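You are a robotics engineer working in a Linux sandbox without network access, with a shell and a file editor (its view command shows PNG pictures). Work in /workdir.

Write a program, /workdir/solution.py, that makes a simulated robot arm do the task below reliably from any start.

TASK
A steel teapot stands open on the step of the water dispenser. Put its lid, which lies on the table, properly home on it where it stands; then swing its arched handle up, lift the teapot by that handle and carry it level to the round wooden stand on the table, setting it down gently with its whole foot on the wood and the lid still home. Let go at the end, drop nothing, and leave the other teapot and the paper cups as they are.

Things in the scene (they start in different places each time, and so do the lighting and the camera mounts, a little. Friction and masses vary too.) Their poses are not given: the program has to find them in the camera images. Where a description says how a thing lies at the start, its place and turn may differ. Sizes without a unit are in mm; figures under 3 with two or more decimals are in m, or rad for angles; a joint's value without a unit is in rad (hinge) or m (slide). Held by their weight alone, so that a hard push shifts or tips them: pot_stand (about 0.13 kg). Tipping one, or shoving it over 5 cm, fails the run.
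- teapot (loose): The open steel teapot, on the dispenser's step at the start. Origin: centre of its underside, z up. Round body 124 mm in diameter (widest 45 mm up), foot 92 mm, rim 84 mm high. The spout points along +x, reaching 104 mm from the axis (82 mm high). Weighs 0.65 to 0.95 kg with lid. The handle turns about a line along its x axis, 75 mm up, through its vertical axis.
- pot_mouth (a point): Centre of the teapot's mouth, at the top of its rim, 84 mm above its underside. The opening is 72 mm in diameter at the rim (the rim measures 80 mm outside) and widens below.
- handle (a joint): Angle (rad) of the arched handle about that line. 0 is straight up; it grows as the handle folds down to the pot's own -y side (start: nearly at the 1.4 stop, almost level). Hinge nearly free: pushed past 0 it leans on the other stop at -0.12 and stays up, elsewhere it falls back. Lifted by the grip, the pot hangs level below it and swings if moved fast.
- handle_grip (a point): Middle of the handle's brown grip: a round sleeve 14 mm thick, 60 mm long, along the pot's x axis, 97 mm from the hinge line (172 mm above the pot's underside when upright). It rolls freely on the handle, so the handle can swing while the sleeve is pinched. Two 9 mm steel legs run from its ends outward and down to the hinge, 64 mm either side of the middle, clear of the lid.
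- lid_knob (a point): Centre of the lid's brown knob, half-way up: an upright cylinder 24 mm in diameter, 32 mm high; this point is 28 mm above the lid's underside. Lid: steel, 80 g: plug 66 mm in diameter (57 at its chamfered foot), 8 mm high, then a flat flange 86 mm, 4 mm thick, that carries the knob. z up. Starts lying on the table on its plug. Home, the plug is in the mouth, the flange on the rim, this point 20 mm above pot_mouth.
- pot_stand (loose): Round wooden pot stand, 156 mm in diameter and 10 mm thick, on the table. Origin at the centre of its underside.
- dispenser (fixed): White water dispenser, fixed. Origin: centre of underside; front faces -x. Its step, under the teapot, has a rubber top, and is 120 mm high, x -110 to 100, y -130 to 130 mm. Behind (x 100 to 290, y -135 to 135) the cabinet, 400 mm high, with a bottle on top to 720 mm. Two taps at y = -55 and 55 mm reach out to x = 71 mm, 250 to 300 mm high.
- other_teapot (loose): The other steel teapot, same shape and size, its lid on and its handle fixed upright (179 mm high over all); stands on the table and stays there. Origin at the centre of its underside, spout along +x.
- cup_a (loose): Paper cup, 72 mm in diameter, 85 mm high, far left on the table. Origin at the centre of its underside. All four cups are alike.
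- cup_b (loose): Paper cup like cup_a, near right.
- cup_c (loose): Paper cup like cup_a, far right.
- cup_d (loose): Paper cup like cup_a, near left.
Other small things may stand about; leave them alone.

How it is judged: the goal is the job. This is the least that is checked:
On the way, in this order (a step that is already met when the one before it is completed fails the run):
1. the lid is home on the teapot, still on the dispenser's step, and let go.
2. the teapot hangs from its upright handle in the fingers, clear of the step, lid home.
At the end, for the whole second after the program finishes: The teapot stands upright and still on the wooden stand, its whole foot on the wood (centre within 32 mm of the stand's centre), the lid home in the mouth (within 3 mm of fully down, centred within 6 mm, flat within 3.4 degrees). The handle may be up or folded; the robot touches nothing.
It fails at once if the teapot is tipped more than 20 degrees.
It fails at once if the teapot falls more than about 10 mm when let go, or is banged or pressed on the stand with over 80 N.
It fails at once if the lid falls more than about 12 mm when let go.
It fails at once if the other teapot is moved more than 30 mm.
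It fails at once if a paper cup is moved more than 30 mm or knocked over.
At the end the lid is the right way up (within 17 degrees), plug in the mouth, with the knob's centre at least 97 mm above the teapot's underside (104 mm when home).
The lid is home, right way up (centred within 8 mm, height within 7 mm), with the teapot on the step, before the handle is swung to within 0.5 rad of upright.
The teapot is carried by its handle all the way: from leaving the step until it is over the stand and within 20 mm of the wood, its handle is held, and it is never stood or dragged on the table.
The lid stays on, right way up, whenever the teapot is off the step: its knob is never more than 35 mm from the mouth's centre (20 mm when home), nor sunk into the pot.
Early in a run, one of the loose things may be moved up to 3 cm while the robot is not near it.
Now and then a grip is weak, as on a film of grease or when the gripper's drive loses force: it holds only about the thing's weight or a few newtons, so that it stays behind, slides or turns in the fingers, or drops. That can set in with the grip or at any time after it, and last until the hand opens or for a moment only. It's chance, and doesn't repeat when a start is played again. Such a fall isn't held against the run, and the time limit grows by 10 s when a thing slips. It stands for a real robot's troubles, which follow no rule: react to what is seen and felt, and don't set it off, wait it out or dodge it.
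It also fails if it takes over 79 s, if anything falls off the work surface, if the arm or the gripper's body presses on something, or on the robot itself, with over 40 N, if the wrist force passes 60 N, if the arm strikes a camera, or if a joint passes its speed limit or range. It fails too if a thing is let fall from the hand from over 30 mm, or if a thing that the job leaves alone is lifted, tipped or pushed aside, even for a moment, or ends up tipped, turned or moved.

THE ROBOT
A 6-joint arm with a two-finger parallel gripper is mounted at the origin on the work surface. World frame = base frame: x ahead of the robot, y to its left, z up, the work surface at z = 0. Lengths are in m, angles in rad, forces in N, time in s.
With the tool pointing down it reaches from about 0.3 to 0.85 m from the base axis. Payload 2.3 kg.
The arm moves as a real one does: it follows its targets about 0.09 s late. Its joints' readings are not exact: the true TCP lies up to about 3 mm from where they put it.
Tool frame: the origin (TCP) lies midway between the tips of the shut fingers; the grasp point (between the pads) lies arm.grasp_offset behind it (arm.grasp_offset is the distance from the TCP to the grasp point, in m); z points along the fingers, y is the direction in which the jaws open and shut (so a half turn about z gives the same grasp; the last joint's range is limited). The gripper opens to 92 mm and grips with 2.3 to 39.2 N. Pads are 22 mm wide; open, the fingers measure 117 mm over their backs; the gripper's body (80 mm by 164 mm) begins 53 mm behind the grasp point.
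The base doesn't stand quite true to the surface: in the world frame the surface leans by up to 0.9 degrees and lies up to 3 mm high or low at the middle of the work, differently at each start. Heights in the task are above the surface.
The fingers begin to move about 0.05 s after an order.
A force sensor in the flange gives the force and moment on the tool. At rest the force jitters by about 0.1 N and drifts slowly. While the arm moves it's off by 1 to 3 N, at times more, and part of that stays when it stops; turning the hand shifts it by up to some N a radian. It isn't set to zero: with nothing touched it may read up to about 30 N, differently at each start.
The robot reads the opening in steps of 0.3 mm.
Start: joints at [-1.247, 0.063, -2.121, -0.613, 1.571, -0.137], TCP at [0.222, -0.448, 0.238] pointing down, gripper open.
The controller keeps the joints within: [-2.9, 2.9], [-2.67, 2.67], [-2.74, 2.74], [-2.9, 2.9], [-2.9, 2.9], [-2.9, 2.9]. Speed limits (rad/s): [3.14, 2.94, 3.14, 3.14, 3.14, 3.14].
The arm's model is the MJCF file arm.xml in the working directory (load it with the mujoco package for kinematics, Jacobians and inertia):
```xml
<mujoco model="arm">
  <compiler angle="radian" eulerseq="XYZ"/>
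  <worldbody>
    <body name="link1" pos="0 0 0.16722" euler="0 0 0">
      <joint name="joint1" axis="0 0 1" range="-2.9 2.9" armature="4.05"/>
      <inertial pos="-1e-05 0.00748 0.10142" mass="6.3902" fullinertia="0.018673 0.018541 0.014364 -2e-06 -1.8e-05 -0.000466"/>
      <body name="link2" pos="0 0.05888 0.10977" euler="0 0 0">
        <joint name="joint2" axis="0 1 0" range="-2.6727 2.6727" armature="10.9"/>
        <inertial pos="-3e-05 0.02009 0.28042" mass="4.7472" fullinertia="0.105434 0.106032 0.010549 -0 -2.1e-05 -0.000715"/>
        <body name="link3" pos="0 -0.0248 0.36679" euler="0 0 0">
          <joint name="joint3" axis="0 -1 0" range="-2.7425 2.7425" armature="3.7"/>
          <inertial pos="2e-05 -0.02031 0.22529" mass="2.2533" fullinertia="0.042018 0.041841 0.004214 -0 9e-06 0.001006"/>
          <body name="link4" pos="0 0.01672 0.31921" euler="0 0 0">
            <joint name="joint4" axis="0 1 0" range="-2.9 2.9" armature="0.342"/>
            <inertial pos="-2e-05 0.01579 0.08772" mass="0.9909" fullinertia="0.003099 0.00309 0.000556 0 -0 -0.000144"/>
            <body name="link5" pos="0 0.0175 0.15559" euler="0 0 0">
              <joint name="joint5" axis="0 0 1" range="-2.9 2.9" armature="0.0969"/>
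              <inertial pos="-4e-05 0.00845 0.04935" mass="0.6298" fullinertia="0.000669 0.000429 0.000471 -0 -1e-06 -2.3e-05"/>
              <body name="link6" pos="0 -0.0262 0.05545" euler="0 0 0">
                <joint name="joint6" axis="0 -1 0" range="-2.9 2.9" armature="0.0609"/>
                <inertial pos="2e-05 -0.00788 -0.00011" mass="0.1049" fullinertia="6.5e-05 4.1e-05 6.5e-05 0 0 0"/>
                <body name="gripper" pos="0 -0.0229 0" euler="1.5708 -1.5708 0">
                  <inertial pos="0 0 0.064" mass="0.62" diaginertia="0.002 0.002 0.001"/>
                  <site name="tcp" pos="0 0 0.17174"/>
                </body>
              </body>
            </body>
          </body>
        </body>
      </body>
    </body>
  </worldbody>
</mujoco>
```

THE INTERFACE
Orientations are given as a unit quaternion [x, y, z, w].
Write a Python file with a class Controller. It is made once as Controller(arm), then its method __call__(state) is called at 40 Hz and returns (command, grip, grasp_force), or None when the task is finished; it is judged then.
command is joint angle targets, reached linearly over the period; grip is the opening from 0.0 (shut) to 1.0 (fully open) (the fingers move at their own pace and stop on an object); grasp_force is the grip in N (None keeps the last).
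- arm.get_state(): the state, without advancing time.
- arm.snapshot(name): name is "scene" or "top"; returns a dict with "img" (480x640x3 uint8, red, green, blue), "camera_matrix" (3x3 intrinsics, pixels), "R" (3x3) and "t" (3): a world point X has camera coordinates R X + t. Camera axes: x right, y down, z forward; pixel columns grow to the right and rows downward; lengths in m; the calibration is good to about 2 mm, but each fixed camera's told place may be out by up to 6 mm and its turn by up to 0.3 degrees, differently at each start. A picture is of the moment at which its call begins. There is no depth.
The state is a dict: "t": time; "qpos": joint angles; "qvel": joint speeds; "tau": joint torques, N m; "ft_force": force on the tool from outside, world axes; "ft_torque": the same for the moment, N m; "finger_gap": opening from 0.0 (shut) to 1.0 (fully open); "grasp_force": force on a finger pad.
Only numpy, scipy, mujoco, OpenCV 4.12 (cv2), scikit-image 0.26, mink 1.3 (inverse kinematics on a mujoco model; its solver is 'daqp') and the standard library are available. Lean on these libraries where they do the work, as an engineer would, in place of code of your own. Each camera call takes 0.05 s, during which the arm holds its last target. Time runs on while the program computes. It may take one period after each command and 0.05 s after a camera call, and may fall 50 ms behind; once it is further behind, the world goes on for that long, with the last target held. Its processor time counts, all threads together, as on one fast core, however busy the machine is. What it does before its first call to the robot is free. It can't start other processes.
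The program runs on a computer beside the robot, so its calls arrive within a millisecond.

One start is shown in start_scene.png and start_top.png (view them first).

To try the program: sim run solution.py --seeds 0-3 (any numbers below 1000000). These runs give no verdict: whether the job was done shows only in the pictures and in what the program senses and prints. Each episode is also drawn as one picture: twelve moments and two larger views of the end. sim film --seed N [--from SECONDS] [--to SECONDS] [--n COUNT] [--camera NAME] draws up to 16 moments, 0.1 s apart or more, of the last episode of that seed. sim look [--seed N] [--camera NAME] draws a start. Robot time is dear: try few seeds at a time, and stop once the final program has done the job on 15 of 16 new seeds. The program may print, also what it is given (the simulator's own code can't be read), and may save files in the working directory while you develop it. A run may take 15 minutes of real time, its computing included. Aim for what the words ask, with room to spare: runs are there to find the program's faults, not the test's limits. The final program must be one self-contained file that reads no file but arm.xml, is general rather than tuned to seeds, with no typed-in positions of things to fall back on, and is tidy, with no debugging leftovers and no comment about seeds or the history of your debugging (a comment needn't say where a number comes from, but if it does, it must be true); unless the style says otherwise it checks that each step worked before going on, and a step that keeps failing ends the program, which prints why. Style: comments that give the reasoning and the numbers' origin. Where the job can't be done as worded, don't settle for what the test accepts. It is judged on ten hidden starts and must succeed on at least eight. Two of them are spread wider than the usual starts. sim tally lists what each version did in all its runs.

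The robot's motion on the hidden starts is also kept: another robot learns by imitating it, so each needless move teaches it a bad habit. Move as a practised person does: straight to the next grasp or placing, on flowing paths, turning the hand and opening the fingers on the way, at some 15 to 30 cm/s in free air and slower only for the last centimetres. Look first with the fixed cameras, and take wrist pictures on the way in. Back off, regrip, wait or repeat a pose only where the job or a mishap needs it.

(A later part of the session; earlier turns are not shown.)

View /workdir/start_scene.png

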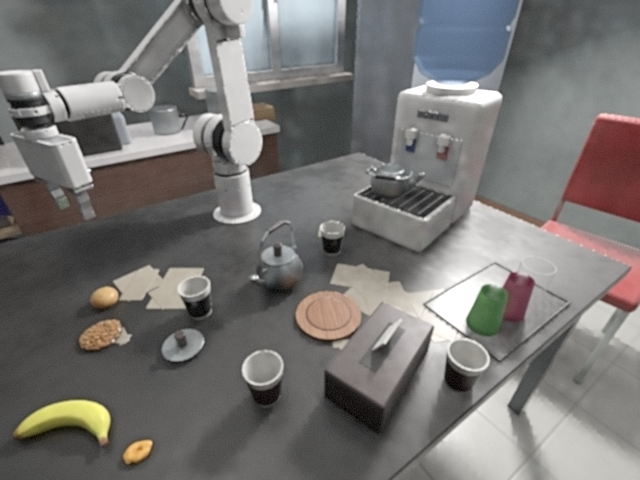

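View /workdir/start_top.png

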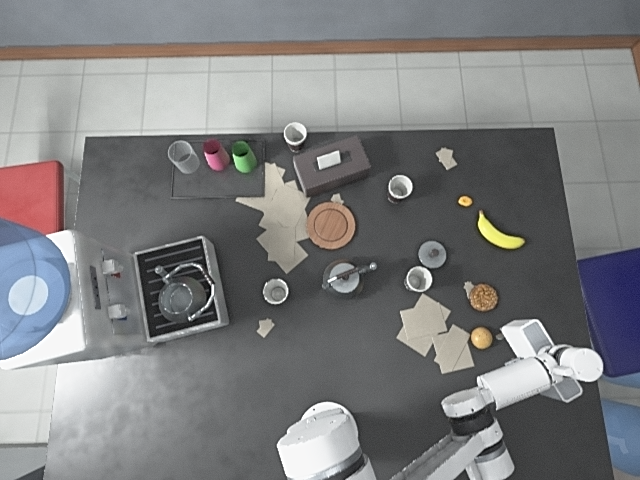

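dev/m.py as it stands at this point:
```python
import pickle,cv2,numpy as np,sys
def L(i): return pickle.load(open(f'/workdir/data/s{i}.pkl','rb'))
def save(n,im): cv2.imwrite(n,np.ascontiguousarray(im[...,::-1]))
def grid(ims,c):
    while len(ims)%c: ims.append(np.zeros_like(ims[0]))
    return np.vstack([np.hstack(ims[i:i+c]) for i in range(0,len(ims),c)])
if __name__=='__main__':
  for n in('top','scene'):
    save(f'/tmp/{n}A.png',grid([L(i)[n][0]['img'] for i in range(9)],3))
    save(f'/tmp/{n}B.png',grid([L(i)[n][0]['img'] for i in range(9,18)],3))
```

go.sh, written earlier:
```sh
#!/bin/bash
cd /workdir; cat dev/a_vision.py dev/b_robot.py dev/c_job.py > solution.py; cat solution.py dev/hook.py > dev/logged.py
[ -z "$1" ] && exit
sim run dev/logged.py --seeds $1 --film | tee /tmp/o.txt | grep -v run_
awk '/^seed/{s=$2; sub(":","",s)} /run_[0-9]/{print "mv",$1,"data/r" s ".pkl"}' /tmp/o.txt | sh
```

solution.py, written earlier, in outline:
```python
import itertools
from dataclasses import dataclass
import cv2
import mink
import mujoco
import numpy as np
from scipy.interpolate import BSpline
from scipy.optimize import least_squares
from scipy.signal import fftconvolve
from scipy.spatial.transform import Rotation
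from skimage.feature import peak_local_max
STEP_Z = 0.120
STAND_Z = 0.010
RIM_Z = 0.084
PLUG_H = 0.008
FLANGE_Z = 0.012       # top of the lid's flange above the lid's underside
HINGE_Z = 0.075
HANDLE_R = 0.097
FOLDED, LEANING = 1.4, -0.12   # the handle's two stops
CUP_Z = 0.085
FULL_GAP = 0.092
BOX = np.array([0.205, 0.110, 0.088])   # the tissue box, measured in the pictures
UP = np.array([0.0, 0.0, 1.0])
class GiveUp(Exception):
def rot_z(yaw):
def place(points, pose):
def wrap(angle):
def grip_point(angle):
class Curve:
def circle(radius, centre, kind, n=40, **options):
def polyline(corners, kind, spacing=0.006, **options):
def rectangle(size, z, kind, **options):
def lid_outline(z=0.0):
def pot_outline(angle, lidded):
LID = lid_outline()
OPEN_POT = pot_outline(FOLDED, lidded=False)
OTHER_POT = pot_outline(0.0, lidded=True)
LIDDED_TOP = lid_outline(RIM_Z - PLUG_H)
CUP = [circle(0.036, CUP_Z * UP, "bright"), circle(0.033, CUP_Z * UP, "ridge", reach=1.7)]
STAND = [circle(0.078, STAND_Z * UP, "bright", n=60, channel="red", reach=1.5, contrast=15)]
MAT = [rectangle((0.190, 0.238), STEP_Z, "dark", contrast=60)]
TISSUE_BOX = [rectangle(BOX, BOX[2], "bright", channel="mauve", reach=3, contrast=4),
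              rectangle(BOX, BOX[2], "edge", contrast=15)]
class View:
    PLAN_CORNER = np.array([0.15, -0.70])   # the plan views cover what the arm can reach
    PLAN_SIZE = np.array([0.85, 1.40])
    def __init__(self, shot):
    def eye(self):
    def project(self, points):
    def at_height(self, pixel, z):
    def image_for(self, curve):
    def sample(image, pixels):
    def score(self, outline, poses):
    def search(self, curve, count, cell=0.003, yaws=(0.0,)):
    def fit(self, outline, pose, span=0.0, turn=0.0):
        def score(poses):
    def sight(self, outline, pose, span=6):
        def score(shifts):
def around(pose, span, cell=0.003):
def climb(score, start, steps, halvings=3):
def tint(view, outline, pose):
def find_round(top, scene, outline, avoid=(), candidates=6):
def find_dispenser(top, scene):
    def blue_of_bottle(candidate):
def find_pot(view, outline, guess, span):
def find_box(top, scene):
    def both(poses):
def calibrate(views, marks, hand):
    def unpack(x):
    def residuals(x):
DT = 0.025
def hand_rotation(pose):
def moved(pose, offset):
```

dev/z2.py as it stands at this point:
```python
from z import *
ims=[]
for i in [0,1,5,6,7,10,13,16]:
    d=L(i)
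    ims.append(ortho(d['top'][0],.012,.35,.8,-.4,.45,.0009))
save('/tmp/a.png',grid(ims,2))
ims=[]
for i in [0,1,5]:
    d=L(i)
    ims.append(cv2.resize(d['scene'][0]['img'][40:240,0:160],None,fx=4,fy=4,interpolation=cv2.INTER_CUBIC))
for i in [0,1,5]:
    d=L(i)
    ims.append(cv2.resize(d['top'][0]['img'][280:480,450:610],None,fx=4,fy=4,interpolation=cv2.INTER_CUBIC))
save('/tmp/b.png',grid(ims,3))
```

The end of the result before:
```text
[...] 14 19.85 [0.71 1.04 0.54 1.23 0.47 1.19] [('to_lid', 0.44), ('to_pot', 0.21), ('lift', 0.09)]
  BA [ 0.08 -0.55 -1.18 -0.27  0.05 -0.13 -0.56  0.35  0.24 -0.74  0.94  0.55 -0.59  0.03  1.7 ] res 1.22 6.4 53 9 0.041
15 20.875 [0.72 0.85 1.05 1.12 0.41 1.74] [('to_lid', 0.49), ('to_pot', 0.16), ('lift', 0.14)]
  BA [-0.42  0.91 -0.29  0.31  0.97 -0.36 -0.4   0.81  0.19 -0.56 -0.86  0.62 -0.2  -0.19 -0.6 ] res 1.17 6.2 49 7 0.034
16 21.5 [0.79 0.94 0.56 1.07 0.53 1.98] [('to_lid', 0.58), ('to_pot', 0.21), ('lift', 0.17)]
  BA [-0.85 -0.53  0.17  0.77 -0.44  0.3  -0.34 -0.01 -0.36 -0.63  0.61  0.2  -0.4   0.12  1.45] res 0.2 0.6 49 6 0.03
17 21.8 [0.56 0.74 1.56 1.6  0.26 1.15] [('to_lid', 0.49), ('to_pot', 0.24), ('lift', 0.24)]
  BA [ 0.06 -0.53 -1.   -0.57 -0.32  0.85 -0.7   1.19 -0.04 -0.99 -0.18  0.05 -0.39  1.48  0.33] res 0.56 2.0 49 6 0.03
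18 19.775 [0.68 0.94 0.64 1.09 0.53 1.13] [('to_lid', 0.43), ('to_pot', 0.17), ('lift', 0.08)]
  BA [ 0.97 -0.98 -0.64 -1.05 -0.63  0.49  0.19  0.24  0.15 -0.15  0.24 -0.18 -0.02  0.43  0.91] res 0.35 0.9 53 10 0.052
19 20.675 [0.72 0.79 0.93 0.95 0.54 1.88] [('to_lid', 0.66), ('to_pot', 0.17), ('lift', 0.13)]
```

```bash
cd /workdir/dev; ./go.sh 0-2; cat > pl.py <<'E'
import pickle,sys,numpy as np,cv2
from m import *
def R(i): return pickle.load(open(f'/workdir/data/r{i}.pkl','rb'))
def plot(i,t0=0,t1=99,W=1800):
    log=[l for l in R(i)['log'] if t0<=l[0]['t']<=t1];t=np.array([l[0]['t'] for l in log]);f0=R(i)['log'][0][0]
    F=np.array([l[0]['ft_force']-f0['ft_force'] for l in log]);M=np.array([l[0]['ft_torque']-f0['ft_torque'] for l in log])
    P=np.array([l[3] for l in log]);v=np.linalg.norm(np.gradient(P,t,axis=0),axis=1)
    rows=[('F',F),('M',M),('gap,gf',np.array([(l[0]['finger_gap']*92,l[0]['grasp_force']) for l in log])),('z*1000,speed',np.c_[P[:,2]*1e3,v*1e3])]
    ims=[]
    for n,Y in rows:
        H=230 if n=='F' else 130;im=np.full((H,W,3),255,'u1');lo,hi=Y.min(),Y.max();X=(t-t[0])/(t[-1]-t[0])*(W-1)
        for k in range(len(log)):
            if k==0 or log[k][1]!=log[k-1][1]:
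                cv2.line(im,(int(X[k]),0),(int(X[k]),H),(200,200,200))
                if n=='M':cv2.putText(im,log[k][1][-16:]+' %.1f'%t[k],(int(X[k]),30+(k*7%6)*16),0,.4,(0,0,0))
        if n=='F':
            for y in range(int(lo),int(hi)+1):
                if y%5==0: yy=int((hi-y)/(hi-lo)*(H-5))+2;cv2.line(im,(0,yy),(W,yy),(220,220,220))
        for y,c in zip(Y.T,[(255,0,0),(0,160,0),(0,0,255)]): cv2.polylines(im,[np.c_[X,(hi-y)/(hi-lo)*(H-5)+2].astype('i4')],False,c)
        cv2.putText(im,f'{i} {n} {lo:.2f}..{hi:.2f}',(2,12),0,.45,(0,0,0));im[-1]=0;ims.append(im)
    return np.vstack(ims)
if __name__=='__main__':
    save('/tmp/a.png',np.vstack([plot(*[int(x) if k==0 else float(x) for k,x in enumerate(a.split(':'))]) for a in sys.argv[1:]]))
E
python pl.py 0 1 2
```

View /tmp/a.png

```text
seed 0: ran (20.92 s, 0.62 s of it while the program computed)
  peaks (forces smoothed over 0.04 s; joint_speed as a share of its limit): {'wrist_N': 7.84, 'joint_speed': 0.49}
  printed:
seed 1: ran (22.27 s, 0.59 s of it while the program computed)
  peaks (forces smoothed over 0.04 s; joint_speed as a share of its limit): {'wrist_N': 8.74, 'joint_speed': 0.42}
  printed:
seed 2: ran (20.26 s, 0.66 s of it while the program computed)
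  peaks (forces smoothed over 0.04 s; joint_speed as a share of its limit): {'wrist_N': 8.87, 'joint_speed': 0.65}
  printed:
seed 0 drawn, picture: /workdir/pics/film_23_0.png
seed 1 drawn, picture: /workdir/pics/film_23_1.png
seed 2 drawn, picture: /workdir/pics/film_23_2.png
3 run
```

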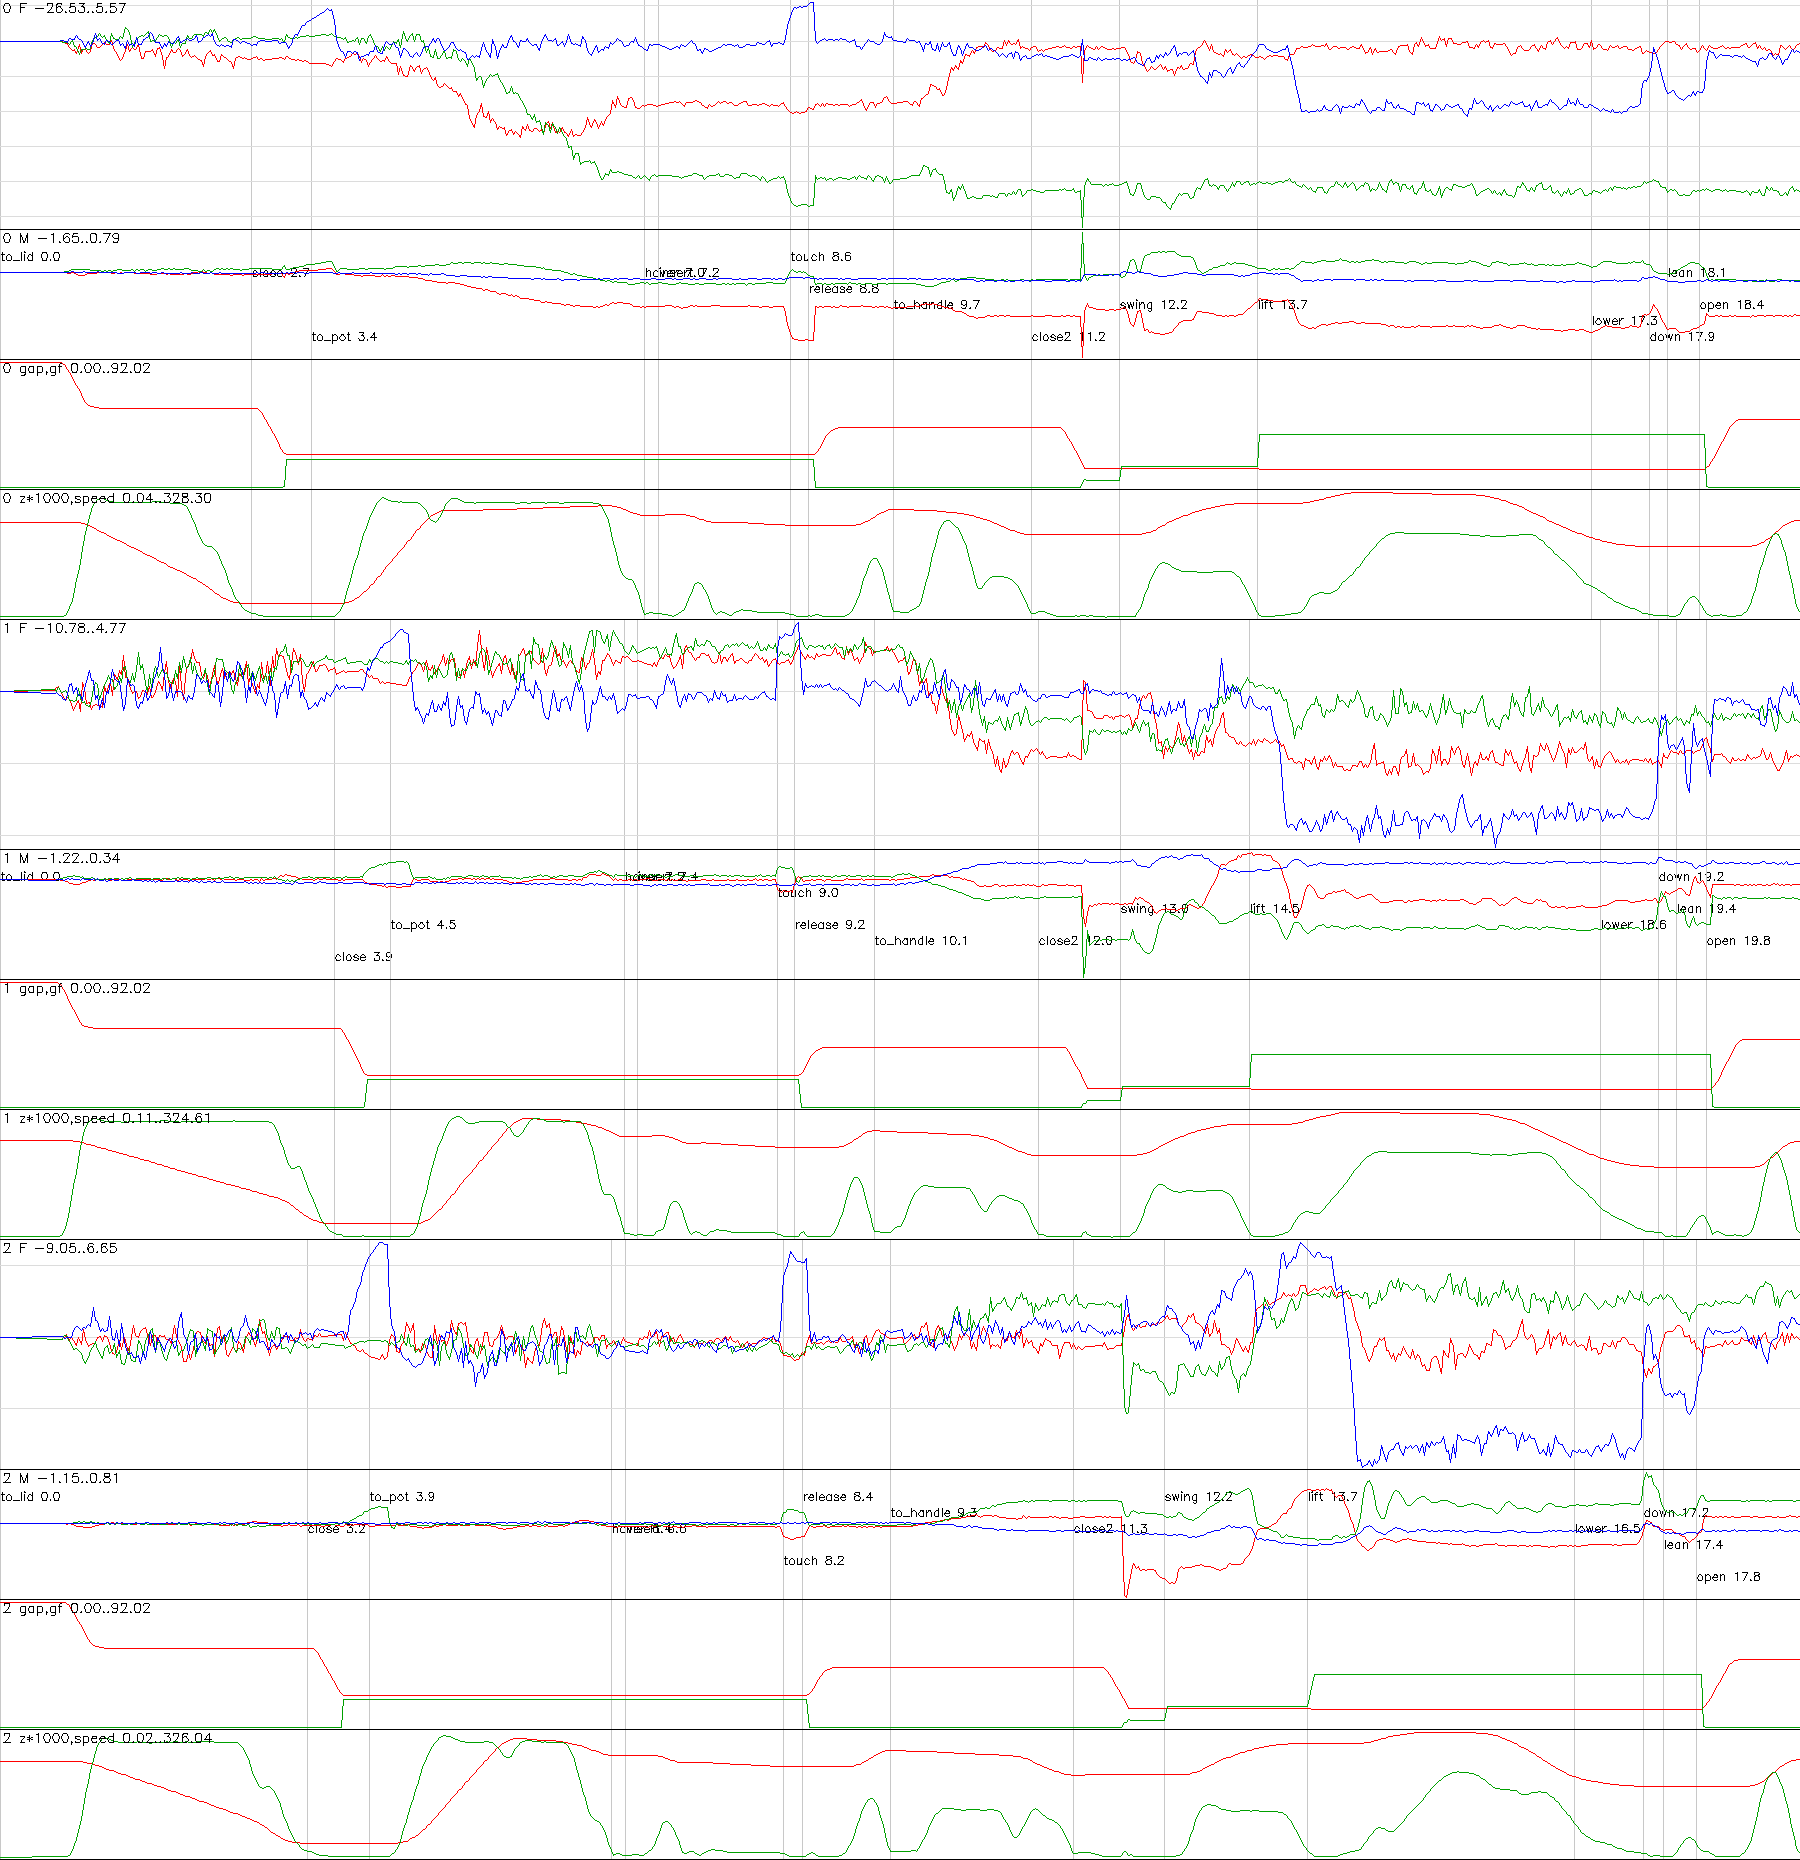

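View /workdir/pics/film_23_0.png

```bash
cd /workdir/dev; cat > sh.py <<'E'
import os,sys;sys.path.insert(0,'/workdir');os.chdir('/workdir')
from pl import *
from solution import *
np.set_printoptions(suppress=True,precision=2,linewidth=200)
kin=Kinematics(.0115)
def view(r,s,mask=True):
    v=View(s[3]);v.R,v.t=r['cameras'][s[0]];v.raw=s[3]['img']
    if mask:kin.mask(v,s[2])
    return v
def crop(v,X,items=(),half=40,k=4,mask=False):
    c=v.project(X)-half;A=np.array([[k,0,-k*c[0]],[0,k,-k*c[1]]]);n=2*half*k
    im=cv2.warpAffine(v.raw,A,(n,n),flags=cv2.INTER_CUBIC)
    if mask:
        m=cv2.warpAffine(v.free,A,(n,n))>.5;im[cv2.Canny(m.astype('u1')*255,50,100)>0]=[0,255,255]
    for (ol,p),col in zip(items,[(255,0,0),(0,255,0),(255,255,0)]):
        for cu in ol:
            for q in (v.project(place(cu.points,p))-c)*k: cv2.circle(im,tuple(np.round(q).astype(int)),1,col,-1)
    return im
if __name__=='__main__':
  ims=[]
  for i in map(int,sys.argv[1:]):
    r=R(i)
    for s in r['shots'][4:10]:
        v=view(r,s);ims.append(crop(v,r['things']['pot'][:3]+[0,0,.1],mask=s[0]=='top'))
  save('/tmp/a.png',grid(ims,6))
E
python sh.py 0 1 2
```

View /tmp/a.png

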